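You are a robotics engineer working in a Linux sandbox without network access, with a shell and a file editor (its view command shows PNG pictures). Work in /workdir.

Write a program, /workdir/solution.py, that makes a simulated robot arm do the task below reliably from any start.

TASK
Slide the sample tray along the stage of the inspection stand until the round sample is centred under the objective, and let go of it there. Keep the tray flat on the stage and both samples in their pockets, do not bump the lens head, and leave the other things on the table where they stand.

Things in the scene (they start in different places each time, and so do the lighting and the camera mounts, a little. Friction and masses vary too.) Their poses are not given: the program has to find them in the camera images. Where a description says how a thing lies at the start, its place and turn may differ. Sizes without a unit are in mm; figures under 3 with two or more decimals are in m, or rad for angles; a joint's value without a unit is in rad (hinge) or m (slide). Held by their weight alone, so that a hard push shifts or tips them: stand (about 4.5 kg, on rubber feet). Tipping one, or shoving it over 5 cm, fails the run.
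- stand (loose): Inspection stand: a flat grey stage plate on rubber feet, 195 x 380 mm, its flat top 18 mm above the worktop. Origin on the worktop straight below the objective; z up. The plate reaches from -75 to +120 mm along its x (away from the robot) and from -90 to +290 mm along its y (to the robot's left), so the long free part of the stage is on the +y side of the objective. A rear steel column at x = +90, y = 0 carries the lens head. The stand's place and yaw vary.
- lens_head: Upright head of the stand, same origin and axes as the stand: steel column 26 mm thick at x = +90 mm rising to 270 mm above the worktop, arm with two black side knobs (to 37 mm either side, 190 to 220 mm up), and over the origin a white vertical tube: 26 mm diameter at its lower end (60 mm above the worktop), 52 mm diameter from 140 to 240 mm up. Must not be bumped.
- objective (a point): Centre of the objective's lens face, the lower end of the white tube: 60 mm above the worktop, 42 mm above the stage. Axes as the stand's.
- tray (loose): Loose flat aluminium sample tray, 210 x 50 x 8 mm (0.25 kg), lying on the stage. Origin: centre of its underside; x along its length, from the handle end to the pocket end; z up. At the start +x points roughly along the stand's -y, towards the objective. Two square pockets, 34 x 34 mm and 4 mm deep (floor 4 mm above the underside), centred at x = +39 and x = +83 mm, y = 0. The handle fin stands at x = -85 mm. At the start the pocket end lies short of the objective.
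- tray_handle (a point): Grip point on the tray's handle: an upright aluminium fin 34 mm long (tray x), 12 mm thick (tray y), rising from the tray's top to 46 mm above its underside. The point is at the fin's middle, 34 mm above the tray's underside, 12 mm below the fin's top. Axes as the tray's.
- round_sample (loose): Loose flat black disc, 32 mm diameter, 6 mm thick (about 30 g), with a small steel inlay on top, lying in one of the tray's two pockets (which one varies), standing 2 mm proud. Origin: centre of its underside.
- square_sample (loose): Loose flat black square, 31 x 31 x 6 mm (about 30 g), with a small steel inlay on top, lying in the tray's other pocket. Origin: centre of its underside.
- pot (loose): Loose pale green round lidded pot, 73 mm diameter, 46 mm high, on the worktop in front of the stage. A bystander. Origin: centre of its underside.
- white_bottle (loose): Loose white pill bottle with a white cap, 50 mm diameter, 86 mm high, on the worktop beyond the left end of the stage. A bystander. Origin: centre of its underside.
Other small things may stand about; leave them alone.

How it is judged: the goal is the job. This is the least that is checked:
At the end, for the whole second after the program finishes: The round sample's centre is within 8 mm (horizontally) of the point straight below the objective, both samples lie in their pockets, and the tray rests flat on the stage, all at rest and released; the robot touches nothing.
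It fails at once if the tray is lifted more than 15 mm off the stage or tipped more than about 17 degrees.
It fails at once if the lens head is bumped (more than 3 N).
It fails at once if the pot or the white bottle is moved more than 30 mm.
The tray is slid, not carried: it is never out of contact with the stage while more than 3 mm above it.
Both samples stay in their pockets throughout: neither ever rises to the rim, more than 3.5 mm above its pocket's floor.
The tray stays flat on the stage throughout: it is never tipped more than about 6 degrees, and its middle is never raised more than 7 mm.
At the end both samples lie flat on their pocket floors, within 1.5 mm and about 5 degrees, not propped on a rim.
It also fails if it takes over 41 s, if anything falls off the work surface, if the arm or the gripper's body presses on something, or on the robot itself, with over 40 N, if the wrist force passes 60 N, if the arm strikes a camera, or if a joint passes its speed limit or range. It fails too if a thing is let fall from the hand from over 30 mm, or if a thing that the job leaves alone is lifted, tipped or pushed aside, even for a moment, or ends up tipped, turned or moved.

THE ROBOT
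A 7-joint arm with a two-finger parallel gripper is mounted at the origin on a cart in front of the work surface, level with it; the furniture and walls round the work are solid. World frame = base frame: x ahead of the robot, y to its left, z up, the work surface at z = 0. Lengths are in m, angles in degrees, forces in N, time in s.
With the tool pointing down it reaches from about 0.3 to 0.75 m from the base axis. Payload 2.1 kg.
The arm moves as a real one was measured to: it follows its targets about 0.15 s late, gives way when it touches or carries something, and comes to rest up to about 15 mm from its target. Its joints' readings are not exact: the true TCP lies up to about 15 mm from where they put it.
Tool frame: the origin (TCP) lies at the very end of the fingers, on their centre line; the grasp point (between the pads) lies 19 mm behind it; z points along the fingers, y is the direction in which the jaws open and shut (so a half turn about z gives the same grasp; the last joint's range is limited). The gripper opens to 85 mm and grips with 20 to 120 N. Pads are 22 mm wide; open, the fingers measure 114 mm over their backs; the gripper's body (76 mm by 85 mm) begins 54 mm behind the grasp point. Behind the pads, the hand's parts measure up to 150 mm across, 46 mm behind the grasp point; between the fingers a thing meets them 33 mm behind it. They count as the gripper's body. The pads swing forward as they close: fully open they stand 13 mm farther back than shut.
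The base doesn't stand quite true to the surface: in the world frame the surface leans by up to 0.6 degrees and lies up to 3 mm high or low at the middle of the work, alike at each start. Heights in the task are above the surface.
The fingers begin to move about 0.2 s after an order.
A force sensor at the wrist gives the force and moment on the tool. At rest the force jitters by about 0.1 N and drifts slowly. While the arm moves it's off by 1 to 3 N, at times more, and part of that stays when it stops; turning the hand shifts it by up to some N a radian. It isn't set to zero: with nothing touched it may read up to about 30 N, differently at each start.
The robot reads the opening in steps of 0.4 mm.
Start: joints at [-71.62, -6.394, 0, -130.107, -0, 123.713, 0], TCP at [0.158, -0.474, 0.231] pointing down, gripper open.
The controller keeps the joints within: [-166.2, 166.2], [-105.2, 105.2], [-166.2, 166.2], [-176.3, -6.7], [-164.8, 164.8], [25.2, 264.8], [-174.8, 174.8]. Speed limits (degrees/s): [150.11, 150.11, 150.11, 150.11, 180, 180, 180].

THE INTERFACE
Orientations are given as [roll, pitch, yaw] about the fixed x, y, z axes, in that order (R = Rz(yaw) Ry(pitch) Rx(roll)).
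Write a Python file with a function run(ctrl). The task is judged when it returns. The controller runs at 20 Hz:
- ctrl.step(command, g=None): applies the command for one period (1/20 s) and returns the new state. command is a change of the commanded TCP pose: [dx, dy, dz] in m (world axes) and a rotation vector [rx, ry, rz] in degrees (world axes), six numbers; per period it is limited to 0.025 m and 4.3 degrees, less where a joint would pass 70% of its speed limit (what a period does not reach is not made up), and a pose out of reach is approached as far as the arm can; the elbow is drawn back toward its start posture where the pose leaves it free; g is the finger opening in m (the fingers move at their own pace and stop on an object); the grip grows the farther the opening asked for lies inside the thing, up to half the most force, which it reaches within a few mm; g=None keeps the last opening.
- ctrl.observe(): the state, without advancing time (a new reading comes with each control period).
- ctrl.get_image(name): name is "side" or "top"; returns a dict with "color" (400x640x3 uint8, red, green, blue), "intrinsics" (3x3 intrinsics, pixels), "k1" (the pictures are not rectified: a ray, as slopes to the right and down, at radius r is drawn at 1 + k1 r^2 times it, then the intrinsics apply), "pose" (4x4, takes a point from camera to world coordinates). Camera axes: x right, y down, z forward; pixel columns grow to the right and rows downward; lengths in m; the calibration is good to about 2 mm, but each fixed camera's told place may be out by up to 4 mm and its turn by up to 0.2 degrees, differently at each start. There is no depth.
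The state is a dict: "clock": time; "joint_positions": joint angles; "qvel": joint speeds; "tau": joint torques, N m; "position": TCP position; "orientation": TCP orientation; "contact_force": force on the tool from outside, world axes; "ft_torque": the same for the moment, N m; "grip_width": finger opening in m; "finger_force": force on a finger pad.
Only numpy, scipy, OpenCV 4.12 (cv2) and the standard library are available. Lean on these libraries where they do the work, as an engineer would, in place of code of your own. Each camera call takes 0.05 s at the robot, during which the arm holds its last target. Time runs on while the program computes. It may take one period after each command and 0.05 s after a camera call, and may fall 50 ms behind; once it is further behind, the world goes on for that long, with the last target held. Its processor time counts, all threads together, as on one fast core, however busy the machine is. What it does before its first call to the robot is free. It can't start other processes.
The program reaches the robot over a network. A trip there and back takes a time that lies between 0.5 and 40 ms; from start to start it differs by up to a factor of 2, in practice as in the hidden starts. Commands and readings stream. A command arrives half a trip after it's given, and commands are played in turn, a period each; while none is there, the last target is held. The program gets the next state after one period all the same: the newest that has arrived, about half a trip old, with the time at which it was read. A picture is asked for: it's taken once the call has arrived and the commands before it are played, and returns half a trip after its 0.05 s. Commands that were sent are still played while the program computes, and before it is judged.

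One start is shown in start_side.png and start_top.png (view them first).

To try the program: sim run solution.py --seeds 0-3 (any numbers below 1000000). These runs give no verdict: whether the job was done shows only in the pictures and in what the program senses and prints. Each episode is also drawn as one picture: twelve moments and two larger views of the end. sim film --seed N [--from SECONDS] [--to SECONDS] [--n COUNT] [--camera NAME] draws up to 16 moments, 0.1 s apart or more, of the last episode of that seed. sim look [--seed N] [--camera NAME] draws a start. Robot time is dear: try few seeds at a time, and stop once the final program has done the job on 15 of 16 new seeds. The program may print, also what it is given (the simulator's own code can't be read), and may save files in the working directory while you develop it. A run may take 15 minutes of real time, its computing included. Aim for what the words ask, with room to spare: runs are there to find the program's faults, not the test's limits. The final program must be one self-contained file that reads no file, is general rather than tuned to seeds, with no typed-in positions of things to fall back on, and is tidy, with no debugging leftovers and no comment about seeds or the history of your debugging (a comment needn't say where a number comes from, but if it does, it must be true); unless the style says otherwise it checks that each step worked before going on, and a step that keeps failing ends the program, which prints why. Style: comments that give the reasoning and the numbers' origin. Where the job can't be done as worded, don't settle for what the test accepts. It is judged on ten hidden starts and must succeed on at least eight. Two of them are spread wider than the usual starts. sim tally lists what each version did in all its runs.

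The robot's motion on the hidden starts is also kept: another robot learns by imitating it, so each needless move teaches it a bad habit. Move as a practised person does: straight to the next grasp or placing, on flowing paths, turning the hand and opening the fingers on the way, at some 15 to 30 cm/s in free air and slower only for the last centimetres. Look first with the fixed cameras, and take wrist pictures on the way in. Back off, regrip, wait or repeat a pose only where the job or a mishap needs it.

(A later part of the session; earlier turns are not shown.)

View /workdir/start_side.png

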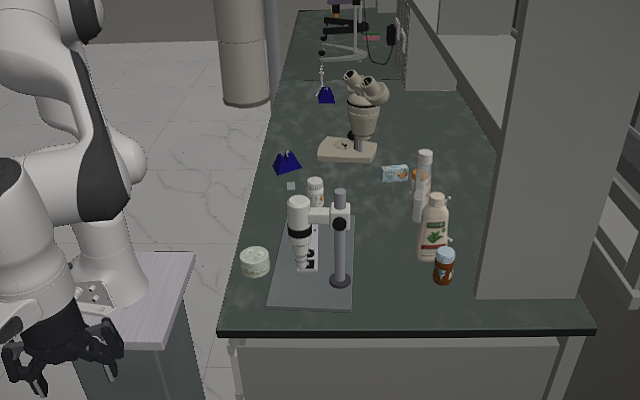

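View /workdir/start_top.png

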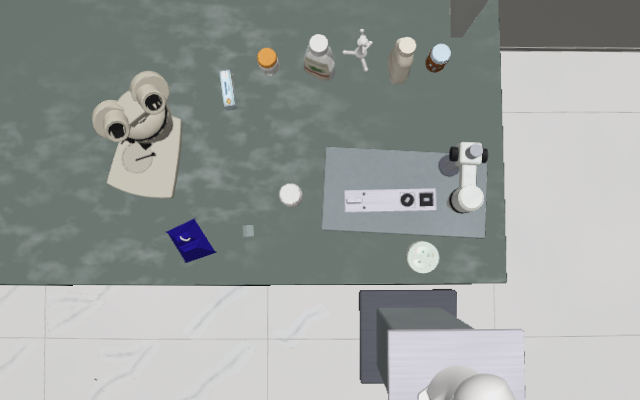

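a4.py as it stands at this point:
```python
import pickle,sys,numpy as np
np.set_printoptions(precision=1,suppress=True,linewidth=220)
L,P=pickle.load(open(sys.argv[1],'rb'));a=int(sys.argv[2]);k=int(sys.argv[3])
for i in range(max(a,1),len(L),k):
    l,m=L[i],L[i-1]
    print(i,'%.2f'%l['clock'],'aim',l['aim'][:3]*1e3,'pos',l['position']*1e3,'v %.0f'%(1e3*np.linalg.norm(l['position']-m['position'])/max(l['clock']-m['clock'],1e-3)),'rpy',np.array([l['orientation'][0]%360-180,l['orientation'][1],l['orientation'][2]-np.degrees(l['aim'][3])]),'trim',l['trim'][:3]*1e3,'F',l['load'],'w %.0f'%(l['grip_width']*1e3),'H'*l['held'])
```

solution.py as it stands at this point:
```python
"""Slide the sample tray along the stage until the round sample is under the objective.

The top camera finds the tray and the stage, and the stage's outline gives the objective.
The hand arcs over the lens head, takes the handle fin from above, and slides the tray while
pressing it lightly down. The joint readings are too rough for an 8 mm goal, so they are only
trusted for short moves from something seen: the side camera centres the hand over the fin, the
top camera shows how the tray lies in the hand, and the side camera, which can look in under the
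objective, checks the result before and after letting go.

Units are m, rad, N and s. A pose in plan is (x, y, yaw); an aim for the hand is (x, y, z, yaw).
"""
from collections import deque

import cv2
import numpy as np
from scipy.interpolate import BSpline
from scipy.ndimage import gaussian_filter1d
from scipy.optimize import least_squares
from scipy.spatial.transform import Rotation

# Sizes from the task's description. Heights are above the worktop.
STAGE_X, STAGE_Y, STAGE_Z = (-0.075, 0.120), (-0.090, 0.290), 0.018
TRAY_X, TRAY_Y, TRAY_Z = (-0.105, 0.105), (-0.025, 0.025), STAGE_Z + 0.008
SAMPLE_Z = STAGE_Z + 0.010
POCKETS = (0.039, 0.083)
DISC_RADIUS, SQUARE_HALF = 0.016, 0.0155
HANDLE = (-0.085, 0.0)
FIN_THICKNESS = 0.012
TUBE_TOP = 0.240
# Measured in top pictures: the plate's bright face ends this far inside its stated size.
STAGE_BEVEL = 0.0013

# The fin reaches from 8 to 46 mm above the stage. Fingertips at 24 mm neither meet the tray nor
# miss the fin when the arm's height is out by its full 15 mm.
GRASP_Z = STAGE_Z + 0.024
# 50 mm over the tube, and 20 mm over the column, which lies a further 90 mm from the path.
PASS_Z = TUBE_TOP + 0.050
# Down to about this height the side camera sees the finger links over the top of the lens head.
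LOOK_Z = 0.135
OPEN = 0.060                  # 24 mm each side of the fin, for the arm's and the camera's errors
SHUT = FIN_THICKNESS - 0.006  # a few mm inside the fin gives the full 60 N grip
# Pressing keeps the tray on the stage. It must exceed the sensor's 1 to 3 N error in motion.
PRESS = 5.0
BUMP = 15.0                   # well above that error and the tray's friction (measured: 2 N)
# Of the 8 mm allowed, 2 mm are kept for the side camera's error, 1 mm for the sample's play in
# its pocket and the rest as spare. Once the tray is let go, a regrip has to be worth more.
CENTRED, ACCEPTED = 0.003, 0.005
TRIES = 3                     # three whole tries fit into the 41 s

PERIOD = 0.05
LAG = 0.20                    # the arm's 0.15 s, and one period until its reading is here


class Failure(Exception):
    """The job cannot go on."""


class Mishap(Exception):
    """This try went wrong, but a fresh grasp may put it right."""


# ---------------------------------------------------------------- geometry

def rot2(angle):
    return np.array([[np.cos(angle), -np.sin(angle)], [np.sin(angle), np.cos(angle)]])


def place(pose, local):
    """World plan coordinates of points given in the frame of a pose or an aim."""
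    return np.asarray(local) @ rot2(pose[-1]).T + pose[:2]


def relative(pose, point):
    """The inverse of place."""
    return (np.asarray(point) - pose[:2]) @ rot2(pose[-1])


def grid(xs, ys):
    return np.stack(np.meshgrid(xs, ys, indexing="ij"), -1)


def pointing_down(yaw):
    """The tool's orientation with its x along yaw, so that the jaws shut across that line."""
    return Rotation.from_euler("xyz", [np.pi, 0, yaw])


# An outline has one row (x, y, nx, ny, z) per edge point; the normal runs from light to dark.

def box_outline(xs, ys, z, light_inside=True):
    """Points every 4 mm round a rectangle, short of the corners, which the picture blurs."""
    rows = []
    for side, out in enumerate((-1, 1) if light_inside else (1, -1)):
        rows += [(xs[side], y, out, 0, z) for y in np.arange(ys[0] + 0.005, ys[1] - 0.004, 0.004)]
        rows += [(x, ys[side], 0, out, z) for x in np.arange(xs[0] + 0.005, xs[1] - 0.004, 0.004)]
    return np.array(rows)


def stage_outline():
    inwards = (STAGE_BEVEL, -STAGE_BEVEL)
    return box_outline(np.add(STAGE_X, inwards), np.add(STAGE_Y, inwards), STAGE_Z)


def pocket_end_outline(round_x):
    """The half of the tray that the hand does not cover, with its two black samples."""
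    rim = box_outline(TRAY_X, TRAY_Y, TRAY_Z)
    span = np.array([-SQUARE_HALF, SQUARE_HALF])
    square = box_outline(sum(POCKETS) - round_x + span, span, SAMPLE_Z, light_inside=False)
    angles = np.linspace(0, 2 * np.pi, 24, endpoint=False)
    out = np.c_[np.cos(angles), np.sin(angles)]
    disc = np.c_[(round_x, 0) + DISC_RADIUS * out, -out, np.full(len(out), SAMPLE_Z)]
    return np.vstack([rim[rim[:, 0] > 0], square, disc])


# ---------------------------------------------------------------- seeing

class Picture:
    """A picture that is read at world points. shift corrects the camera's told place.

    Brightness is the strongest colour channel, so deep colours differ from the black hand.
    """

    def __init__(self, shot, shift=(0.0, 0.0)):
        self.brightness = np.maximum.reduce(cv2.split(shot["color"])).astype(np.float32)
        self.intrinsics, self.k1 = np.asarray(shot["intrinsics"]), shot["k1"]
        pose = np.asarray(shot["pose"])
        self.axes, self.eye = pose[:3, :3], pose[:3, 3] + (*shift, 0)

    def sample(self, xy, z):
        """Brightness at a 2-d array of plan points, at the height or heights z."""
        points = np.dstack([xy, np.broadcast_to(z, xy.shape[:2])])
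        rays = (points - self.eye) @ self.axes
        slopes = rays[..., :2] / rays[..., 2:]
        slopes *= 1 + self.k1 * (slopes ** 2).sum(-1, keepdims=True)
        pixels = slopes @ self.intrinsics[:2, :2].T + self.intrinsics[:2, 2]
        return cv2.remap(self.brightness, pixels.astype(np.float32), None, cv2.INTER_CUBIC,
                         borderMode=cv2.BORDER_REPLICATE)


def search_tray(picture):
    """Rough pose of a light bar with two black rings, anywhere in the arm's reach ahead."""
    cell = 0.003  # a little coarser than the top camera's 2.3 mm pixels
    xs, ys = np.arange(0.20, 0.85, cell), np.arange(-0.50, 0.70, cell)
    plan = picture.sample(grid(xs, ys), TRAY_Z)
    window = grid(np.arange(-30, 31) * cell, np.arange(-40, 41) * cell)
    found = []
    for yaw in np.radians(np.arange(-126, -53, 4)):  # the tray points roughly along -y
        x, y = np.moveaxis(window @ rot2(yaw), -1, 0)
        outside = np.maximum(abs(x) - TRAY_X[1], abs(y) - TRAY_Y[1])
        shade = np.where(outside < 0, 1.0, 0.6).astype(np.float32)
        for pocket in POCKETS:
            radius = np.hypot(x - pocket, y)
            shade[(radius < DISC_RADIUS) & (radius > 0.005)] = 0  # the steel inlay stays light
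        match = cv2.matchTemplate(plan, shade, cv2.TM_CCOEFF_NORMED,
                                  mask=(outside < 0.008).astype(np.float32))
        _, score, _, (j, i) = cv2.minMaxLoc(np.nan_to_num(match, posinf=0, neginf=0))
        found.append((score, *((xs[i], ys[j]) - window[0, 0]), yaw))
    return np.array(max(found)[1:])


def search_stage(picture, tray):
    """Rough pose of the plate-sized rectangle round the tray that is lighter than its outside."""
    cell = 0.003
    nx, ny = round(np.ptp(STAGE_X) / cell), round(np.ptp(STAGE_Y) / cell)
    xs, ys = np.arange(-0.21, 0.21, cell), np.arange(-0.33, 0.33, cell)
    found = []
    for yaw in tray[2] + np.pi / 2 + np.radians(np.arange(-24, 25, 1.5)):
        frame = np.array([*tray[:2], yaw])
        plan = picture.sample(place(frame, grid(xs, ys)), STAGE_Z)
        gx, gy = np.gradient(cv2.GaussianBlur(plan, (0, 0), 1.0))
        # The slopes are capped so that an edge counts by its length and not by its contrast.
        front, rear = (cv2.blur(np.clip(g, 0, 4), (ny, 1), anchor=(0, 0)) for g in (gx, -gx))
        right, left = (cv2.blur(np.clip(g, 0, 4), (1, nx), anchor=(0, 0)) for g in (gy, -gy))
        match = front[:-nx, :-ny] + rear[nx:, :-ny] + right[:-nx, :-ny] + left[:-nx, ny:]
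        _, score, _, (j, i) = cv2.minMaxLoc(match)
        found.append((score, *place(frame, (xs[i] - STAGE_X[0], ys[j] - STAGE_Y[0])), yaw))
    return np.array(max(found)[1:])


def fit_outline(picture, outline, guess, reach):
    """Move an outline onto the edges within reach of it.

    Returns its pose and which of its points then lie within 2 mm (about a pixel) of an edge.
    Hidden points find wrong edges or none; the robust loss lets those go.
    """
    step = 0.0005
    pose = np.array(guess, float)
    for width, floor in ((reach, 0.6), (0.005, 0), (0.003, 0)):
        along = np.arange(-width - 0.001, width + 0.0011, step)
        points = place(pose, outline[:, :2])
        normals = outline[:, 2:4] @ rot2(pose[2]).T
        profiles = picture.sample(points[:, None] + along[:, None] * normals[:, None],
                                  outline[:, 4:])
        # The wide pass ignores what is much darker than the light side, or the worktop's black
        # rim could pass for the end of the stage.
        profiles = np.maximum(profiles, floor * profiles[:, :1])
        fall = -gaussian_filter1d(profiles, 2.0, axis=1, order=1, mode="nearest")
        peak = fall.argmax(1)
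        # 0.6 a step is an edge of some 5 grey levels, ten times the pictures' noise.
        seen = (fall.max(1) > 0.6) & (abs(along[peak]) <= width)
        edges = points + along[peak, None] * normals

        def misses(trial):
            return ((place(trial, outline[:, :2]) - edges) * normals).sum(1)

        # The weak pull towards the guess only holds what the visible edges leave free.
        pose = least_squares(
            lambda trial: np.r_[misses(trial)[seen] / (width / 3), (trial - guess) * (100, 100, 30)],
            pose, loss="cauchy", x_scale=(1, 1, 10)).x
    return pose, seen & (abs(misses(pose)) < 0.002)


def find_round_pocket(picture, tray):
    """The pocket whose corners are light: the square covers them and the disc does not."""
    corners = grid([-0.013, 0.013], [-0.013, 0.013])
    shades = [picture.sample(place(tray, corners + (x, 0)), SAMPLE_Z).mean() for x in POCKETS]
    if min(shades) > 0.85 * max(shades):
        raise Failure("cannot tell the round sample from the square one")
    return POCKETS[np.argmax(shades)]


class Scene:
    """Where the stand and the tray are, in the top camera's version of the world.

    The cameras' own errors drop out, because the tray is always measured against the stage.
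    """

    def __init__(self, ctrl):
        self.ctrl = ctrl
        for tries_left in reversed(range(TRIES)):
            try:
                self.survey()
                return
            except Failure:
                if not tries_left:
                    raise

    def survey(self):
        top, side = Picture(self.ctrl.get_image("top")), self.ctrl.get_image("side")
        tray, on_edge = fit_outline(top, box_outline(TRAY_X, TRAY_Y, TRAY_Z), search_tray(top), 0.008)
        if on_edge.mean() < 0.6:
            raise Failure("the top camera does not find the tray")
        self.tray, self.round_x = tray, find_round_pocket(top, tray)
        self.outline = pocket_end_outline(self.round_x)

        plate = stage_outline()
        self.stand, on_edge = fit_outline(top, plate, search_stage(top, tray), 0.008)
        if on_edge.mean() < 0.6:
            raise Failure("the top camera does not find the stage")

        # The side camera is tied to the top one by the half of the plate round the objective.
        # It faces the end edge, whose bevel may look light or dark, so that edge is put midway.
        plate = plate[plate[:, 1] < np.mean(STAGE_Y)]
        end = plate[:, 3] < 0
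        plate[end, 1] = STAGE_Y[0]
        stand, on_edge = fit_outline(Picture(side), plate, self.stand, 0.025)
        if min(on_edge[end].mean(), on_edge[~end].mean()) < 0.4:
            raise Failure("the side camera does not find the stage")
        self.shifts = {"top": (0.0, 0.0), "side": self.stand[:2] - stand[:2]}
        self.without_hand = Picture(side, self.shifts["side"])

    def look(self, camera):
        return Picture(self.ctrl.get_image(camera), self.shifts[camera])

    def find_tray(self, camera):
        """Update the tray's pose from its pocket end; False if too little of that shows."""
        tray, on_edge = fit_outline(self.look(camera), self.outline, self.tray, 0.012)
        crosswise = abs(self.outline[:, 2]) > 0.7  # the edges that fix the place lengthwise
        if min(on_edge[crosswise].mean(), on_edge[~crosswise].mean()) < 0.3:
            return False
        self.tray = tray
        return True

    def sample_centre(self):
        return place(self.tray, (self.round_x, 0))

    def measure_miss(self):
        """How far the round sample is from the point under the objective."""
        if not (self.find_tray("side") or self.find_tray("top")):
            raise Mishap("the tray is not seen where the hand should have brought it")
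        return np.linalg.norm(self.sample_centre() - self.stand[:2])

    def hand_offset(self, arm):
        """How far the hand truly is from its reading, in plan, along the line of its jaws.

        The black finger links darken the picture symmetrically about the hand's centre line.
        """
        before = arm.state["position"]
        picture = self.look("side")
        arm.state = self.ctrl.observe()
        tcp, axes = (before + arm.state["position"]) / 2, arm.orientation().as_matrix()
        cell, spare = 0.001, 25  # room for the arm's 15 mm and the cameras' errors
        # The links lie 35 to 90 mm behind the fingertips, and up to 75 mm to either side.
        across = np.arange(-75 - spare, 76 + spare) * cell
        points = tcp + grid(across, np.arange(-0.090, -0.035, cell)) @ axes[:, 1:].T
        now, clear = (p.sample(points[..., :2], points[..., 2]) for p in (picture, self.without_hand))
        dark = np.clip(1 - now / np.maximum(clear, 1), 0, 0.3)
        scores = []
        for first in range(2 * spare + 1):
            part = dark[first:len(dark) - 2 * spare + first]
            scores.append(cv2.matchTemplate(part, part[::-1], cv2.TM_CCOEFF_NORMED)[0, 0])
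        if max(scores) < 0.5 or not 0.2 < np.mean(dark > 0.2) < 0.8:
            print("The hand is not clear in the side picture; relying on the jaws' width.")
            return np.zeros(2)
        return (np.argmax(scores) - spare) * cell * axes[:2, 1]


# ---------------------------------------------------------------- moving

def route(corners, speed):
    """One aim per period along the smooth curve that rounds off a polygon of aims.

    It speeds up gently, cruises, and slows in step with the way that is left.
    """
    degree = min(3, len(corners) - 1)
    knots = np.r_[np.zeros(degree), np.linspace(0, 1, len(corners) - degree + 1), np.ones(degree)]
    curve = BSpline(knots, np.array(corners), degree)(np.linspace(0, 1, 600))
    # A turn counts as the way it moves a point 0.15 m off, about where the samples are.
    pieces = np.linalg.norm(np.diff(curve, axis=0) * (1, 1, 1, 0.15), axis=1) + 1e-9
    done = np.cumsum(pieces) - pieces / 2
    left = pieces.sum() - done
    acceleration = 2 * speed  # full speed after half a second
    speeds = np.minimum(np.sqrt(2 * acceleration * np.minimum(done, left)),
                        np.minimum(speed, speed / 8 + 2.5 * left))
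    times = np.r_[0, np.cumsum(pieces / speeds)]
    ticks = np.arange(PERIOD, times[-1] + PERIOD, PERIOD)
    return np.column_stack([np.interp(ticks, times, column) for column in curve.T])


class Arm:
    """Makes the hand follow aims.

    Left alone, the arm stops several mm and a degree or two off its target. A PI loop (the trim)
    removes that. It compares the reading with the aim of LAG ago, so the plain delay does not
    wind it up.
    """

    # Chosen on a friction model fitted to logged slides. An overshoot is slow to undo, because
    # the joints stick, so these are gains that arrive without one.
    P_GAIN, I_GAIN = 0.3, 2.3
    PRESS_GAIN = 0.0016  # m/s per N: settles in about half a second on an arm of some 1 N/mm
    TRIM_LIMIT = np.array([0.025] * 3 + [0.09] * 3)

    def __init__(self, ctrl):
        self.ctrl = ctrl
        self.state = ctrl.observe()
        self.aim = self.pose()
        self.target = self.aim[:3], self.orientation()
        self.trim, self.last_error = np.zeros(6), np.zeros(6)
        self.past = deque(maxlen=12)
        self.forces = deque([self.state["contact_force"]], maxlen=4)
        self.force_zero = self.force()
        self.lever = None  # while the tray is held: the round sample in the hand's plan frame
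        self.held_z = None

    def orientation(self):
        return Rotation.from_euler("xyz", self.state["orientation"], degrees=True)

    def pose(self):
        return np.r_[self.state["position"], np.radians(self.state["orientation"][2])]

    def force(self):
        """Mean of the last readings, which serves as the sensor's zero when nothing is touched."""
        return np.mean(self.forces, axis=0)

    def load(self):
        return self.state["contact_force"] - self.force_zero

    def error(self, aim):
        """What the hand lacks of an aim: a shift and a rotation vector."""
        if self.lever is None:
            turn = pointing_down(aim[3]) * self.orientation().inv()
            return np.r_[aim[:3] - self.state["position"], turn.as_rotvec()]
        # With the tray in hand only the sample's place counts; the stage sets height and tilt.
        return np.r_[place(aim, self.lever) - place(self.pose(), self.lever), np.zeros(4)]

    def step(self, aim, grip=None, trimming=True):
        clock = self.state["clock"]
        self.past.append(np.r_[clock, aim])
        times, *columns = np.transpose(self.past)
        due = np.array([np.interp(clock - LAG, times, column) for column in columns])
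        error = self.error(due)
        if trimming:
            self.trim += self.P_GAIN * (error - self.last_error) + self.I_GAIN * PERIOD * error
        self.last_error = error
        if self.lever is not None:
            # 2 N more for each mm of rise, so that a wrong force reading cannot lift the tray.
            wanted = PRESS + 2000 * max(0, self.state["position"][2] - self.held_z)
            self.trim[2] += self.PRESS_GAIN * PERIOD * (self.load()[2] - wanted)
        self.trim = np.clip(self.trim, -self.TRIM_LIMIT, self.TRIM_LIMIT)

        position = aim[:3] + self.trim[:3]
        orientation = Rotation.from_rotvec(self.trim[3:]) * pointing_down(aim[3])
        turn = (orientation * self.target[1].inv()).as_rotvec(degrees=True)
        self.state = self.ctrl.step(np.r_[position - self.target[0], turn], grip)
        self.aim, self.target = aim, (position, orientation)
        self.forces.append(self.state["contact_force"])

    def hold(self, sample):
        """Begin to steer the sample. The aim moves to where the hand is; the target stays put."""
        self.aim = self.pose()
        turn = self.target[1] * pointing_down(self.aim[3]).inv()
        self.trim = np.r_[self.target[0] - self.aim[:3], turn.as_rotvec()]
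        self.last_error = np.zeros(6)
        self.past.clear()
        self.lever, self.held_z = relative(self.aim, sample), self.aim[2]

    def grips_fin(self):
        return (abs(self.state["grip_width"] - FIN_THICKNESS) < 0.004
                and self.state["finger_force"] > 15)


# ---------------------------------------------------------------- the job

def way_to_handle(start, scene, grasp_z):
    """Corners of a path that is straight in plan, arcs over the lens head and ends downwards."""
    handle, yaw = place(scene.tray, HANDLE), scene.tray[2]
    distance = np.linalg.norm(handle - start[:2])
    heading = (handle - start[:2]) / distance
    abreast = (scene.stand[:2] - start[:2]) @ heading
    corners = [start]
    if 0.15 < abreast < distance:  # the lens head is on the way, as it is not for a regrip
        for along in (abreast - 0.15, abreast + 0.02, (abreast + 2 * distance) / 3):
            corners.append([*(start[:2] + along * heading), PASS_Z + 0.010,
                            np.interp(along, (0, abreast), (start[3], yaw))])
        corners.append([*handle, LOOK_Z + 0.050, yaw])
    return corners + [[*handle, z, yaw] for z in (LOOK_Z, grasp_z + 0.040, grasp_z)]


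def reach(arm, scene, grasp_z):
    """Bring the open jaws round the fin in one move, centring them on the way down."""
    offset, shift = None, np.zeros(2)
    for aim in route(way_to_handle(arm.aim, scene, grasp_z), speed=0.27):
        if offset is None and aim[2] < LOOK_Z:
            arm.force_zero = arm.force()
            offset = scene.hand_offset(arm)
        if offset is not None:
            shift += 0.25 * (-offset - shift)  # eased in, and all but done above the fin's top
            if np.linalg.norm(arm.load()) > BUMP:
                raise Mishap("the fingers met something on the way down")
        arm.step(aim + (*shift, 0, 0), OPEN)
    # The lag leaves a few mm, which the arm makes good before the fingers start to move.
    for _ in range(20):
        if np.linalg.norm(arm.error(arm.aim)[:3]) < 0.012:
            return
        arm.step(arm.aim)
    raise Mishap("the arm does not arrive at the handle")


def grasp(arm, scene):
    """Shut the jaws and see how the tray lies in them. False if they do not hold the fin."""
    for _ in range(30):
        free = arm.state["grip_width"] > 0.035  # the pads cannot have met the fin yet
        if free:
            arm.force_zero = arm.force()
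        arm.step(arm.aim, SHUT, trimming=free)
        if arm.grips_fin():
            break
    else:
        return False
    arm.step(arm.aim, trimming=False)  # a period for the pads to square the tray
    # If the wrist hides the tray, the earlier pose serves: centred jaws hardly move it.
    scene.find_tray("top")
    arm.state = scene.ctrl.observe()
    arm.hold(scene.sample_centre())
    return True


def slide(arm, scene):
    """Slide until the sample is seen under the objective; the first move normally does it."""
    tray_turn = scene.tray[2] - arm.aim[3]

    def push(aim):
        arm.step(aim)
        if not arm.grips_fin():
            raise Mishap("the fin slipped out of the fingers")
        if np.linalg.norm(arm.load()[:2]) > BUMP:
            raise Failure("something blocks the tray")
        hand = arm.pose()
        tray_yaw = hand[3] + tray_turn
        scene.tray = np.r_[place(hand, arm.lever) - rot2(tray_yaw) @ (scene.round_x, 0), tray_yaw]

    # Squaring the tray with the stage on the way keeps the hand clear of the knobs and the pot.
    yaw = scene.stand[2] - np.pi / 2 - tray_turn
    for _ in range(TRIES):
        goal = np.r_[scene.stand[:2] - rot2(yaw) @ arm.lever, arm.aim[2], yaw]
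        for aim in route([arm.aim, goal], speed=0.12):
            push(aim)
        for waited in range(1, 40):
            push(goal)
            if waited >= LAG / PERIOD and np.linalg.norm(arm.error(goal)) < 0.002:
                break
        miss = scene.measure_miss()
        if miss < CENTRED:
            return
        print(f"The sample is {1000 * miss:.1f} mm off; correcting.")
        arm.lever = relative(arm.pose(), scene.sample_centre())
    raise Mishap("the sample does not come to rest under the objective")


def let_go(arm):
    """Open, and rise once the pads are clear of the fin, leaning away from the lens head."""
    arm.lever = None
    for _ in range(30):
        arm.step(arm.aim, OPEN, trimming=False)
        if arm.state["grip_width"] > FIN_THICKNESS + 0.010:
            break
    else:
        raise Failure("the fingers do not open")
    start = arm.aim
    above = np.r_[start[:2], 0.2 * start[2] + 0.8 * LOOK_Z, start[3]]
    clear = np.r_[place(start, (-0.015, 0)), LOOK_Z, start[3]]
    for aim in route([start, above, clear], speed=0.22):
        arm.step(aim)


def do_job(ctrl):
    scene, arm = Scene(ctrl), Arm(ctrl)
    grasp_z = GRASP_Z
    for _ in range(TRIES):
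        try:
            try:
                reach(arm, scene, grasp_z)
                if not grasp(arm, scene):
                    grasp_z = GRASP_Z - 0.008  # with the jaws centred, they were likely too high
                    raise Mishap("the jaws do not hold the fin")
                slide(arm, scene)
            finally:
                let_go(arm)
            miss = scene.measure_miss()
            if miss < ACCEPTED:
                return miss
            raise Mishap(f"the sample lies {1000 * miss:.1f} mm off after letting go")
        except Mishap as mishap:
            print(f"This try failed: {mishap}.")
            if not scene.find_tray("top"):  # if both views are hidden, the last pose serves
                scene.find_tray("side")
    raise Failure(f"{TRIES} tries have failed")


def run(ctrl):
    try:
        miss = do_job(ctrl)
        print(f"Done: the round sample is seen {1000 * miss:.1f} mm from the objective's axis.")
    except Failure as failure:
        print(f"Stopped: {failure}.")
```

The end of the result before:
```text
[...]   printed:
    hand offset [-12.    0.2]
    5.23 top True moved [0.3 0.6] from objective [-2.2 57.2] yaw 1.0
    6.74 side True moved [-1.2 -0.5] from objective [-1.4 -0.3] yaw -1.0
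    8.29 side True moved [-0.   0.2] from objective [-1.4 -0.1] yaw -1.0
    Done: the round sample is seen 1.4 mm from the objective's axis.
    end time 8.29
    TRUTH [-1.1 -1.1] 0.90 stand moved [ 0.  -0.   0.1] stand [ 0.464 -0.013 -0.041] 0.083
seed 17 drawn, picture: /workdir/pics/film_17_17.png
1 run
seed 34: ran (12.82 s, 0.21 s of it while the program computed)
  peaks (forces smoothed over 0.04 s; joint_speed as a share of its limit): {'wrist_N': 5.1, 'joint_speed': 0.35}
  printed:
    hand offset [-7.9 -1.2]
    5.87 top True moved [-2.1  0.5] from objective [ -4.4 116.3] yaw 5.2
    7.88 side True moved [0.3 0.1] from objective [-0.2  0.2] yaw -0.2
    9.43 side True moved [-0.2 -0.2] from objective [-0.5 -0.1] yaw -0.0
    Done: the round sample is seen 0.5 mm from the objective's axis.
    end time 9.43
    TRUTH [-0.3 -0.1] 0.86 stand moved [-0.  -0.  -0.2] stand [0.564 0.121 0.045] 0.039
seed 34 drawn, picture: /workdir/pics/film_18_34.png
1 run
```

```bash
cd /workdir; cat > inj.txt <<'E'

_reach,_hold,_mm=reach,Arm.hold,Scene.measure_miss
N=dict(r=0,h=0,m=0)
def reach(arm,scene,z):
    N['r']+=1;_reach(arm,scene,z+(0.032 if N['r']==1 else 0))
def hold(s,sample):
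    N['h']+=1;_hold(s,sample+((0.004,0.005) if N['h']==1 else (0,0)))
Arm.hold=hold
_lg=let_go
def let_go(arm):
    _lg(arm);N['m']+=1
def mm(s):
    m=_mm(s);return 0.006 if N['m']==2 and N['r']==2 else m
Scene.measure_miss=mm
E
cat solution.py inj.txt wrap.txt > dev.py; sim run dev.py --seeds 3-3
```

```text
seed 3: ran (23.19 s, 0.19 s of it while the program computed)
  peaks (forces smoothed over 0.04 s; joint_speed as a share of its limit): {'wrist_N': 6.43, 'joint_speed': 0.36}
  printed:
    hand offset [-7.   0.5]
    This try failed: the jaws do not hold the fin.
    7.86 top True moved [-0.3  0.2] from objective [-16.  101.8] yaw -4.9
    hand offset [-7.   0.5]
    9.71 top True moved [-0.2  0.4] from objective [-16.2 102.2] yaw -4.7
    11.62 side True moved [-3.9 -3.7] from objective [-4.2 -3.3] yaw -0.3
    The sample is 5.4 mm off; correcting.
    12.87 side True moved [-0.2 -0.6] from objective [-0.9 -2.3] yaw -0.1
    14.47 side True moved [0.4 2.1] from objective [-0.5 -0.3] yaw -1.5
    This try failed: the sample lies 6.0 mm off after letting go.
    14.53 top True moved [ 0.4 -0.4] from objective [-0.1 -0.6] yaw -1.9
    hand offset [-5.  -0.2]
    16.38 top True moved [-2.   1.1] from objective [-2.1  0.5] yaw -2.3
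    18.23 side True moved [-0.8 -0. ] from objective [-2.6  0.2] yaw -2.2
    19.84 side True moved [ 0.9 -0.2] from objective [-1.7 -0. ] yaw -4.0
    Done: the round sample is seen 1.7 mm from the objective's axis.
    end time 19.84
    TRUTH [-1.3 -0.1] 0.85 stand moved [ 0.  0. -0.] stand [0.53  0.102 0.026] 0.039
seed 3 drawn, picture: /workdir/pics/film_19_3.png
1 run
```

```bash
cd /workdir; python3 a4.py data/r530*.pkl 1 1 | awk '($2>12.4 && $2<13.9)||($2>17.9&&$2<19.2)'; python3 - <<'E'
import pickle,glob,cv2,numpy as np
L,P=pickle.load(open(glob.glob('data/r530*.pkl')[0],'rb'))
S=[p for p in P if p[0]=='side'];print([(p[1],round(p[3]['clock'],2)) for p in S])
cv2.imwrite('m2.png',np.hstack([cv2.resize(S[k][2]['color'][190:280,310:370,::-1],None,fx=6,fy=6,interpolation=cv2.INTER_CUBIC) for k in(3,4,5,7,8)]))
E
```

View /workdir/m2.png

```text
236 12.42 aim [536.7 225.   34. ] pos [532.5 221.8  32.3] v 2 rpy [ 0.3 -0.1  0.1] trim [ 3.3  3.3 -4.6] F [-0.3  0.   1.2] w 11 H
237 12.47 aim [536.7 225.   34. ] pos [532.7 221.9  32.3] v 4 rpy [ 0.3 -0.1  0.1] trim [ 3.7  3.6 -4.9] F [-0.8 -0.3  1.4] w 11 H
238 12.52 aim [536.7 225.   34. ] pos [533.  222.   32.3] v 7 rpy [ 0.3 -0.1  0.1] trim [ 4.1  4.  -5.2] F [-0.7 -0.4  1.8] w 11 H
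239 12.57 aim [536.7 225.   34. ] pos [533.4 222.2  32.3] v 9 rpy [ 0.4 -0.   0.1] trim [ 4.4  4.3 -5.4] F [-0.6 -0.2  2.2] w 11 H
240 12.62 aim [536.7 225.   34. ] pos [533.9 222.4  32.3] v 11 rpy [ 0.4 -0.   0.1] trim [ 4.6  4.5 -5.7] F [-0.4 -0.1  2.3] w 11 H
241 12.67 aim [536.7 225.   34. ] pos [534.4 222.7  32.3] v 12 rpy [ 0.4 -0.   0.1] trim [ 4.7  4.8 -5.9] F [-0.7 -0.2  2.9] w 11 H
242 12.72 aim [536.7 225.   34. ] pos [534.9 222.9  32.2] v 11 rpy [ 0.5 -0.   0.1] trim [ 4.8  5.  -6. ] F [-0.8 -0.   3.2] w 11 H
243 12.77 aim [536.7 225.   34. ] pos [535.4 223.1  32.2] v 9 rpy [ 0.5 -0.   0.1] trim [ 4.8  5.2 -6.2] F [-0.8 -0.7  3.4] w 11 H
244 12.82 aim [536.7 225.   34. ] pos [535.7 223.3  32.2] v 7 rpy [0.5 0.  0.1] trim [ 4.8  5.3 -6.3] F [-1.  -0.7  3.6] w 11 H
245 12.92 aim [536.7 225.   34. ] pos [536.  223.6  32.2] v 4 rpy [0.5 0.  0.2] trim [ 4.8  5.3 -6.3] F [-0.5 -0.6  3.9] w 11 
246 12.97 aim [536.7 225.   34. ] pos [536.1 223.7  32.2] v 2 rpy [0.5 0.  0.2] trim [ 4.8  5.3 -6.3] F [-0.8 -0.8  3.8] w 11 
247 13.02 aim [536.7 225.   34. ] pos [536.1 223.7  32.2] v 1 rpy [0.5 0.  0.2] trim [ 4.8  5.3 -6.3] F [-0.8 -0.8  3.9] w 11 
248 13.07 aim [536.7 225.   34. ] pos [536.1 223.7  32.2] v 0 rpy [0.5 0.  0.2] trim [ 4.8  5.3 -6.3] F [-0.9 -0.6  3.7] w 11 
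249 13.12 aim [536.7 225.   34. ] pos [535.9 223.8  31.8] v 9 rpy [0.5 0.  0.1] trim [ 4.8  5.3 -6.3] F [-0.1 -0.2  0.3] w 17 
250 13.17 aim [536.7 225.   34. ] pos [535.7 224.3  31.6] v 11 rpy [0.4 0.1 0.1] trim [ 4.8  5.3 -6.3] F [0.3 0.1 0.8] w 24 
251 13.22 aim [536.7 225.   34.8] pos [535.6 224.7  31.3] v 11 rpy [0.4 0.1 0.1] trim [ 4.9  5.3 -6. ] F [0.  0.  0.5] w 32 
252 13.27 aim [536.7 225.   36.7] pos [535.3 224.9  30.5] v 17 rpy [0.4 0.1 0.1] trim [ 5.1  5.2 -5.6] F [-0.3 -0.3 -0.3] w 39 
253 13.32 aim [536.7 225.   39.7] pos [535.3 225.1  29.9] v 14 rpy [0.3 0.1 0.1] trim [ 5.3  5.1 -4.9] F [-0.2 -0.3  0.1] w 47 
254 13.37 aim [536.7 225.1  43.7] pos [535.7 225.3  29.8] v 10 rpy [0.3 0.1 0.1] trim [ 5.5  5.1 -4.3] F [ 0.3 -0.3 -0.1] w 54 
255 13.42 aim [536.7 225.1  48.9] pos [536.9 225.8  30.7] v 31 rpy [0.4 0.2 0.1] trim [ 5.5  5.  -3.4] F [-0.4 -0.3 -0. ] w 60 
256 13.47 aim [536.7 225.3  55.2] pos [539.1 226.7  32.3] v 58 rpy [0.7 0.3 0. ] trim [ 5.1  4.7 -2.5] F [ 0.8 -0.2 -0.4] w 60 
257 13.52 aim [536.7 225.6  62.6] pos [541.9 227.9  35. ] v 81 rpy [1.  0.4 0. ] trim [ 4.2  4.3 -1.2] F [ 0.3 -0.4 -1.9] w 60 
258 13.57 aim [536.6 226.   71.1] pos [544.9 229.   39. ] v 102 rpy [1.4 0.5 0. ] trim [2.7 3.6 0.2] F [-0.6 -0.2 -2.8] w 60 
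259 13.62 aim [536.6 226.6  80. ] pos [546.8 229.8  44.5] v 118 rpy [1.6 0.6 0. ] trim [0.9 2.8 1.7] F [ 0.4 -1.  -2.6] w 60 
260 13.67 aim [536.6 227.3  88. ] pos [547.8 230.   51.9] v 149 rpy [1.6 0.6 0. ] trim [-0.9  2.1  3.2] F [ 0.2 -0.8 -1.3] w 60 
261 13.72 aim [536.6 228.1  95. ] pos [547.9 230.   61.2] v 187 rpy [1.5 0.5 0. ] trim [-2.4  1.6  4.4] F [-0.6 -0.7 -1.3] w 60 
262 13.77 aim [536.6 229.  101.2] pos [547.2 229.9  72.1] v 217 rpy [1.3 0.4 0. ] trim [-3.8  1.3  5.3] F [-0.4 -1.6  1.3] w 60 
263 13.82 aim [536.5 229.9 106.6] pos [545.9 229.9  83.6] v 231 rpy [1.2 0.3 0. ] trim [-4.8  1.1  5.6] F [ 1.3 -1.6  0.2] w 60 
264 13.87 aim [536.5 230.9 111.4] pos [544.  230.   94.6] v 224 rpy [1.  0.2 0.1] trim [-5.5  1.   5.1] F [-0.4 -1.6  0.9] w 60 
341 17.93 aim [534.9 226.3  34. ] pos [537.7 226.4  33.5] v 0 rpy [ 0.2  0.2 -2.3] trim [10.5  0.9 -5.7] F [-1.   1.1  4.3] w 11 H
342 17.98 aim [534.9 226.3  34. ] pos [537.7 226.4  33.5] v 0 rpy [ 0.2  0.2 -2.3] trim [10.7  0.9 -5.8] F [-1.2  1.2  4.4] w 11 H
343 18.03 aim [534.9 226.3  34. ] pos [537.7 226.4  33.5] v 0 rpy [ 0.2  0.2 -2.3] trim [11.   0.8 -5.8] F [-1.3  1.2  4.7] w 11 H
344 18.08 aim [534.9 226.3  34. ] pos [537.7 226.4  33.5] v 1 rpy [ 0.2  0.2 -2.3] trim [11.2  0.8 -5.9] F [-1.3  1.2  4.6] w 11 H
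345 18.13 aim [534.9 226.3  34. ] pos [537.8 226.3  33.5] v 2 rpy [ 0.2  0.2 -2.3] trim [11.5  0.7 -5.9] F [-1.2  0.9  4.8] w 11 H
346 18.18 aim [534.9 226.3  34. ] pos [538.  226.2  33.5] v 4 rpy [ 0.2  0.2 -2.3] trim [11.7  0.7 -5.9] F [-1.   0.8  4.6] w 11 H
347 18.28 aim [534.9 226.3  34. ] pos [538.5 226.   33.5] v 5 rpy [ 0.2  0.2 -2.3] trim [11.7  0.7 -5.9] F [-1.   0.9  5. ] w 11 
348 18.33 aim [534.9 226.3  34. ] pos [538.7 225.9  33.5] v 5 rpy [ 0.2  0.2 -2.3] trim [11.7  0.7 -5.9] F [-1.1  1.2  5.2] w 11 
349 18.38 aim [534.9 226.3  34. ] pos [538.9 225.9  33.5] v 3 rpy [ 0.2  0.2 -2.3] trim [11.7  0.7 -5.9] F [-1.   0.7  5.1] w 11 
350 18.43 aim [534.9 226.3  34. ] pos [538.9 225.8  33.5] v 1 rpy [ 0.2  0.2 -2.3] trim [11.7  0.7 -5.9] F [-1.   0.8  5.1] w 11 
351 18.48 aim [534.9 226.3  34. ] pos [538.8 225.6  33. ] v 10 rpy [ 0.2  0.2 -2.3] trim [11.7  0.7 -5.9] F [0.2 0.7 1.2] w 17 
352 18.53 aim [534.9 226.3  34. ] pos [538.5 225.1  31.8] v 27 rpy [ 0.1  0.2 -2.3] trim [11.7  0.7 -5.9] F [0.8 0.4 0.7] w 24 
353 18.58 aim [534.9 226.3  34.8] pos [538.5 224.8  31.3] v 13 rpy [ 0.1  0.2 -2.2] trim [11.4  1.  -5.3] F [0.5 0.4 0.8] w 32 
354 18.63 aim [534.9 226.3  36.7] pos [538.7 224.7  31.1] v 5 rpy [ 0.1  0.2 -2.2] trim [10.9  1.3 -4.8] F [0.3 0.4 0.7] w 39 
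355 18.68 aim [534.9 226.3  39.7] pos [538.7 224.7  30.8] v 6 rpy [ 0.1  0.2 -2.1] trim [10.5  1.5 -4.5] F [0.  0.6 0. ] w 47 
356 18.73 aim [534.9 226.4  43.8] pos [538.8 224.7  30.9] v 3 rpy [ 0.1  0.2 -2. ] trim [10.   1.7 -4. ] F [-0.1  0.7 -0.1] w 54 
357 18.78 aim [534.9 226.4  48.9] pos [539.6 225.   31.4] v 20 rpy [ 0.2  0.2 -1.8] trim [ 9.5  1.8 -3.3] F [-0.5  0.3 -0.1] w 60 
358 18.83 aim [534.9 226.6  55.2] pos [541.2 225.7  32.7] v 41 rpy [ 0.3  0.3 -1.7] trim [ 8.7  1.9 -2.3] F [-0. -0. -0.] w 60 
359 18.88 aim [534.9 226.8  62.6] pos [543.2 226.6  35. ] v 64 rpy [ 0.6  0.4 -1.5] trim [ 7.6  1.8 -1. ] F [-0.1  1.  -1.1] w 60 
360 18.93 aim [534.9 227.3  71.1] pos [545.7 227.7  38.8] v 93 rpy [ 1.   0.5 -1.3] trim [6.  1.5 0.6] F [ 0.3  0.2 -0.2] w 60 
361 18.98 aim [534.9 227.9  80. ] pos [547.9 228.9  44.4] v 124 rpy [ 1.4  0.7 -1.2] trim [4.  1.1 2.1] F [-0.3  0.9  0.1] w 60 
362 19.03 aim [534.8 228.6  88. ] pos [548.9 229.8  51.9] v 153 rpy [ 1.6  0.8 -1. ] trim [1.8 0.5 3.6] F [ 0.1  0.7 -0.6] w 60 
363 19.08 aim [534.8 229.4  95. ] pos [548.8 230.6  61.4] v 189 rpy [ 1.6  0.8 -0.9] trim [-0.1 -0.1  4.7] F [ 0.3  0.3 -1.3] w 60 
364 19.13 aim [534.8 230.3 101.2] pos [547.7 231.3  72.3] v 220 rpy [ 1.4  0.8 -0.8] trim [-1.6 -0.6  5.6] F [ 0.8  0.4 -1.7] w 60 
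365 19.18 aim [534.8 231.2 106.6] pos [545.8 231.8  83.8] v 234 rpy [ 1.2  0.7 -0.7] trim [-2.8 -1.   5.9] F [-0.8 -1.3  0.1] w 60 
[(0, 0.11), (77, 4.2), (149, 7.91), (221, 11.62), (245, 12.87), (276, 14.47), (276, 14.58), (347, 18.23), (378, 19.84)]
```

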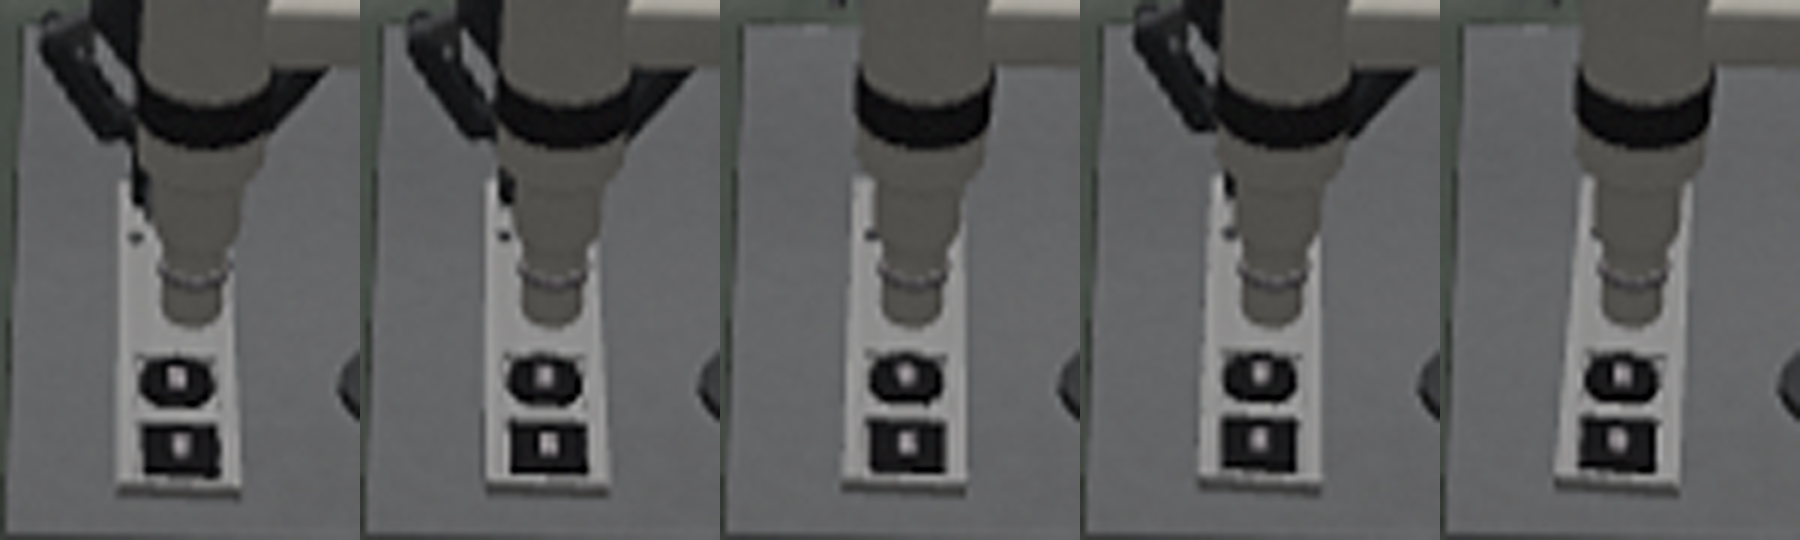

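```bash
cd /workdir; python3 - <<'E'
s=open('solution.py').read()
def rep(a,b):
    global s
    assert s.count(a)==1,a
    s=s.replace(a,b)
rep("Fingertips at 24 mm","Fingertips at 26 mm")
rep("STAGE_Z + 0.024","STAGE_Z + 0.026")
rep('''# 50 mm over the tube, and 20 mm over the column, which lies a further 90 mm from the path.
PASS_Z = TUBE_TOP + 0.050''','''# 60 mm over the tube, and 30 mm over the column, which lies a further 90 mm from the path.
PASS_Z = TUBE_TOP + 0.060''')
rep("PASS_Z + 0.010,","PASS_Z,")
rep("(measured: 2 N)","(measured: 2 to 3 N)")
rep("# three whole tries fit into the 41 s","# a try takes about 9 s of the 41 s")
rep("some 5 grey levels, ten times the pictures' noise","some 5 grey levels, well above the pictures' noise")
rep('''        arm.state = self.ctrl.observe()
        tcp''','''        arm.refresh()
        tcp''')
rep("    arm.state = scene.ctrl.observe()\n","    arm.refresh()\n")
rep('''    def orientation(self):
''','''    def refresh(self):
        """Take the newest reading after a picture, during which time has run on."""
        self.state = self.ctrl.observe()

    def orientation(self):
''')
rep('''    for _ in range(30):
        arm.step(arm.aim, OPEN, trimming=False)
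''','''    for tick in range(30):
        # Easing off the press by 5 mm keeps the hand from sagging onto the tray as the grip goes.
        arm.step(arm.aim + (0, 0, 0.001 if tick < 5 else 0, 0), OPEN, trimming=False)
''')
rep('''        tray, on_edge = fit_outline(top, box_outline(TRAY_X, TRAY_Y, TRAY_Z), search_tray(top), 0.008)
''','''        rim = box_outline(TRAY_X, TRAY_Y, TRAY_Z)
        tray, on_edge = fit_outline(top, rim, search_tray(top), 0.008)
''')
rep('''        # The weak pull towards the guess only holds what the visible edges leave free.
        pose = least_squares(
            lambda trial: np.r_[misses(trial)[seen] / (width / 3), (trial - guess) * (100, 100, 30)],
            pose, loss="cauchy", x_scale=(1, 1, 10)).x
''','''        def residuals(trial):
            # The weak pull towards the guess only holds what the visible edges leave free.
            return np.r_[misses(trial)[seen] / (width / 3), (trial - guess) * (100, 100, 30)]

        pose = least_squares(residuals, pose, loss="cauchy", x_scale=(1, 1, 10)).x
''')
rep('''        now, clear = (p.sample(points[..., :2], points[..., 2]) for p in (picture, self.without_hand))
''','''        now = picture.sample(points[..., :2], points[..., 2])
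        clear = self.without_hand.sample(points[..., :2], points[..., 2])
''')
open('solution.py','w').write(s)
E
awk 'length>100' solution.py; rm data/r*.pkl; cat solution.py wrap.txt > dev.py; sim run dev.py --seeds 3-3;  python3 a4.py data/r530*.pkl 98 1 | awk 'NR%2==0 || NR>42'| head -50
```

```text
seed 3: ran (12.42 s, 0.19 s of it while the program computed)
  peaks (forces smoothed over 0.04 s; joint_speed as a share of its limit): {'wrist_N': 5.32, 'joint_speed': 0.36}
  printed:
    hand offset [-7.   0.5]
    5.71 top True moved [-1.7  1.3] from objective [-17.4 103. ] yaw -5.8
    7.56 side True moved [-0.1  1.1] from objective [-0.2  0.8] yaw -0.7
    9.06 side True moved [-0.4 -0.3] from objective [-0.5  0.5] yaw -0.2
    Done: the round sample is seen 0.7 mm from the objective's axis.
    end time 9.06
    TRUTH [-0.   0.8] 0.87 stand moved [-0.   0.  -0.2] stand [0.53  0.102 0.026] 0.039
seed 3 drawn, picture: /workdir/pics/film_20_3.png
1 run
99 5.35 aim [529.3 326.8  44. ] pos [531.4 326.8  43.2] v 16 rpy [ 0.5 -0.5 -0.4] trim [3.8 3.9 0.8] F [0.3 0.4 0.3] w 47 
101 5.45 aim [529.3 326.8  44. ] pos [531.  327.6  42.5] v 10 rpy [ 0.4 -0.3 -0.8] trim [3.4 3.5 1.3] F [ 0.1 -0.1  0.5] w 32 
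103 5.55 aim [529.3 326.8  44. ] pos [530.9 327.7  41.8] v 7 rpy [ 0.3 -0.2 -1.1] trim [3.4 3.5 1.3] F [ 0.2 -0.3 -0.2] w 17 
105 5.65 aim [529.3 326.8  44. ] pos [532.2 328.   42.8] v 16 rpy [ 0.4 -0.1 -1.1] trim [3.4 3.5 1.3] F [ 0.6  0.2 -0.9] w 11 
107 5.81 aim [532.  326.3  42.3] pos [531.8 327.7  42.1] v 1 rpy [ 0.4 -0.2 -0.1] trim [0.9 2.3 2.2] F [ 0.  -0.2  1.8] w 11 H
109 5.91 aim [532.2 322.5  42.3] pos [531.8 327.6  42.1] v 1 rpy [ 0.4 -0.2 -0.3] trim [0.9 2.2 1.8] F [-0.8  1.   2.3] w 11 H
111 6.01 aim [532.5 316.3  42.3] pos [532.4 326.6  42.1] v 18 rpy [ 0.3 -0.1 -0.6] trim [1.  1.8 1.4] F [-1.4  1.5  2.4] w 11 H
113 6.11 aim [532.9 307.7  42.3] pos [534.  322.7  42.1] v 51 rpy [ 0.3 -0.2 -0.8] trim [0.6 0.8 1. ] F [-0.5  1.9  4.3] w 11 H
115 6.21 aim [533.4 296.8  42.3] pos [536.1 315.1  42. ] v 88 rpy [ 0.3 -0.2 -1.1] trim [-0.2 -0.   0.9] F [-1.   1.2  4.9] w 11 H
117 6.31 aim [534.  285.   42.3] pos [537.6 304.5  41.8] v 112 rpy [ 0.4 -0.3 -1.2] trim [-1.4 -0.4  0.9] F [-1.1  2.7  3.9] w 11 H
119 6.41 aim [534.6 273.1  42.3] pos [537.8 292.4  41.6] v 124 rpy [ 0.5 -0.4 -1.3] trim [-2.4 -0.7  0.7] F [1.  2.8 3.3] w 11 H
121 6.51 aim [535.2 261.7  42.3] pos [537.5 279.4  41.5] v 130 rpy [ 0.5 -0.4 -1.3] trim [-2.9 -0.7  0.5] F [-0.8  0.9  4.1] w 11 H
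123 6.61 aim [535.6 252.5  42.3] pos [537.  266.6  41.3] v 126 rpy [ 0.4 -0.4 -1.1] trim [-3.1 -0.4  0.3] F [0.5 1.4 4.8] w 11 H
125 6.71 aim [536.  245.3  42.3] pos [536.5 255.5  41.2] v 105 rpy [ 0.4 -0.4 -0.9] trim [-3.1 -0.   0.1] F [-0.7  1.6  2.9] w 11 H
127 6.81 aim [536.2 239.8  42.3] pos [536.1 247.3  41.1] v 74 rpy [ 0.4 -0.4 -0.7] trim [-2.9  0.5 -0.2] F [-0.2  0.9  3.1] w 11 H
129 6.91 aim [536.5 235.5  42.3] pos [535.8 242.   41. ] v 48 rpy [ 0.4 -0.4 -0.6] trim [-2.6  0.6 -0.5] F [0.  0.9 3.2] w 11 H
131 7.01 aim [536.6 232.1  42.3] pos [535.7 238.2  41. ] v 35 rpy [ 0.4 -0.4 -0.4] trim [-2.4  0.2 -0.8] F [0.1 1.1 3.4] w 11 H
133 7.11 aim [536.7 229.5  42.3] pos [535.9 234.8  40.9] v 35 rpy [ 0.4 -0.4 -0.3] trim [-2.1 -0.2 -1. ] F [-0.1  1.5  3.7] w 11 H
135 7.21 aim [536.8 227.4  42.3] pos [536.3 231.3  40.9] v 34 rpy [ 0.4 -0.4 -0.2] trim [-2.  -0.4 -1.2] F [-0.3  1.6  3.8] w 11 H
137 7.31 aim [536.9 226.1  42.3] pos [536.6 228.4  40.9] v 27 rpy [ 0.4 -0.3 -0.1] trim [-2.  -0.3 -1.5] F [-0.7  0.7  3.5] w 11 H
139 7.41 aim [536.9 226.1  42.3] pos [536.8 226.5  40.8] v 16 rpy [ 0.3 -0.3 -0. ] trim [-2.1 -0.2 -1.7] F [-0.6  1.2  3.6] w 11 H
140 7.46 aim [536.9 226.1  42.3] pos [536.8 226.   40.8] v 10 rpy [ 0.3 -0.3  0. ] trim [-2.1 -0.2 -1.8] F [-0.8  1.2  3.9] w 11 H
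141 7.51 aim [536.9 226.1  42.3] pos [536.7 225.8  40.8] v 4 rpy [ 0.3 -0.3  0. ] trim [-2.  -0.2 -1.9] F [-0.4  1.1  3.8] w 11 H
142 7.61 aim [536.9 226.1  43.3] pos [536.7 225.8  40.8] v 0 rpy [ 0.3 -0.2  0.1] trim [-2.  -0.2 -1.9] F [-0.5  1.2  4.2] w 11 
143 7.66 aim [536.9 226.1  44.3] pos [536.7 225.8  40.8] v 0 rpy [ 0.3 -0.2  0.1] trim [-2.  -0.2 -1.9] F [-0.4  1.1  3.8] w 11 
144 7.71 aim [536.9 226.1  45.3] pos [536.7 225.8  40.9] v 1 rpy [ 0.3 -0.2  0.1] trim [-2.  -0.2 -1.9] F [-0.5  1.1  3.2] w 11 
145 7.76 aim [536.9 226.1  46.3] pos [536.7 225.7  40.9] v 1 rpy [ 0.3 -0.2  0.1] trim [-2.  -0.2 -1.9] F [-0.6  1.   2.4] w 11 
146 7.81 aim [536.9 226.1  47.3] pos [536.5 225.6  40.7] v 8 rpy [ 0.3 -0.1  0.1] trim [-2.  -0.2 -1.9] F [-0.6 -0.7  0.4] w 17 
147 7.86 aim [536.9 226.1  47.3] pos [536.  225.1  40.3] v 15 rpy [ 0.2 -0.1  0. ] trim [-2.  -0.2 -1.9] F [-0.7 -0.5  0.1] w 24 
148 7.91 aim [536.9 226.1  48.1] pos [535.8 224.7  40. ] v 10 rpy [ 0.1 -0.1  0. ] trim [-1.8  0.1 -0.9] F [-0.5 -0.2  0.2] w 32 
149 7.96 aim [536.9 226.1  49.9] pos [535.9 224.5  40.1] v 5 rpy [ 0.1 -0.  -0. ] trim [-1.6  0.3  0.2] F [-0.3 -0.3  0.2] w 39 
150 8.01 aim [536.9 226.2  52.9] pos [536.2 224.6  40.6] v 11 rpy [ 0.1 -0.  -0. ] trim [-1.5  0.6  1.3] F [-0.4 -0.3 -0.2] w 47 
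151 8.06 aim [536.9 226.2  57. ] pos [536.6 224.9  41.8] v 27 rpy [ 0.2  0.  -0. ] trim [-1.5  0.7  1.9] F [-0.1 -0.5 -0.4] w 54 
152 8.11 aim [536.9 226.3  62.1] pos [537.5 225.7  44. ] v 49 rpy [ 0.4  0.1 -0. ] trim [-1.6  0.8  2.5] F [-0.2 -0.6  0.3] w 60 
153 8.16 aim [536.9 226.5  68.4] pos [538.9 226.7  47.4] v 76 rpy [ 0.7  0.3 -0. ] trim [-2.   0.6  3.1] F [-0.9 -0.5 -0.8] w 60 
154 8.21 aim [536.9 226.9  75.8] pos [540.7 227.9  51.9] v 101 rpy [ 1.1  0.5 -0. ] trim [-2.6  0.2  3.6] F [-1.7 -0.6 -1.4] w 60 
155 8.26 aim [536.9 227.4  84. ] pos [542.3 228.9  57.5] v 118 rpy [ 1.5  0.6 -0. ] trim [-3.6 -0.3  4.1] F [-1.6  1.1 -0.2] w 60 
156 8.31 aim [536.9 228.1  91.5] pos [542.9 229.3  64.1] v 132 rpy [ 1.6  0.7 -0. ] trim [-4.7 -0.9  4.5] F [-0.4  0.1  0.2] w 60 
157 8.36 aim [536.9 228.9  98.2] pos [542.6 229.3  71.7] v 152 rpy [ 1.6  0.6 -0. ] trim [-5.6 -1.3  4.9] F [ 0.8 -0.1 -0.1] w 60 
158 8.41 aim [536.8 229.8 104. ] pos [541.7 229.   80.2] v 171 rpy [ 1.5  0.5 -0. ] trim [-6.1 -1.4  5.3] F [-0.4 -1.4  0.2] w 60 
159 8.46 aim [536.8 230.8 109.1] pos [540.3 228.7  89.2] v 182 rpy [ 1.4  0.4 -0. ] trim [-6.4 -1.3  5.6] F [ 0.1 -0.1  0.6] w 60 
160 8.51 aim [536.8 231.8 113.6] pos [538.9 228.7  98. ] v 180 rpy [ 1.2  0.3 -0. ] trim [-6.4 -1.1  5.5] F [ 0.8 -0.4  1. ] w 60 
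161 8.56 aim [536.8 232.8 117.5] pos [537.4 229.  106.2] v 166 rpy [ 1.1  0.2 -0. ] trim [-6.2 -0.8  4.8] F [ 1.  -0.3  0.6] w 60 
162 8.61 aim [536.8 233.9 121. ] pos [536.1 229.7 113.2] v 143 rpy [ 1.   0.1 -0. ] trim [-5.8 -0.6  3.9] F [ 0.  -0.1  1. ] w 60 
163 8.66 aim [536.7 234.9 123.9] pos [535.  230.6 118.6] v 113 rpy [ 0.9  0.1 -0. ] trim [-5.4 -0.3  2.9] F [-0.4  0.6  1.3] w 60 
164 8.71 aim [536.7 236.  126.5] pos [534.2 231.6 122.5] v 81 rpy [0.8 0.  0. ] trim [-4.9 -0.2  2. ] F [-0.2  0.1  0.7] w 60 
165 8.76 aim [536.7 237.1 128.7] pos [533.8 232.8 124.8] v 53 rpy [0.7 0.  0. ] trim [-4.3 -0.1  1.5] F [-0.7  0.4  0.7] w 60 
166 8.81 aim [536.7 238.1 130.6] pos [533.8 233.8 126.1] v 34 rpy [0.6 0.  0.1] trim [-3.9  0.1  1.3] F [-0.2 -0.   0.3] w 60 
167 8.86 aim [536.7 239.1 132.3] pos [533.8 234.7 127.2] v 26 rpy [0.5 0.  0.1] trim [-3.5  0.2  1.6] F [-0.3  0.1 -0.5] w 60 
168 8.91 aim [536.7 240.1 133.7] pos [533.9 235.5 128.3] v 28 rpy [0.5 0.  0.1] trim [-3.2  0.4  2. ] F [-0.3 -0.3 -0.4] w 60
```

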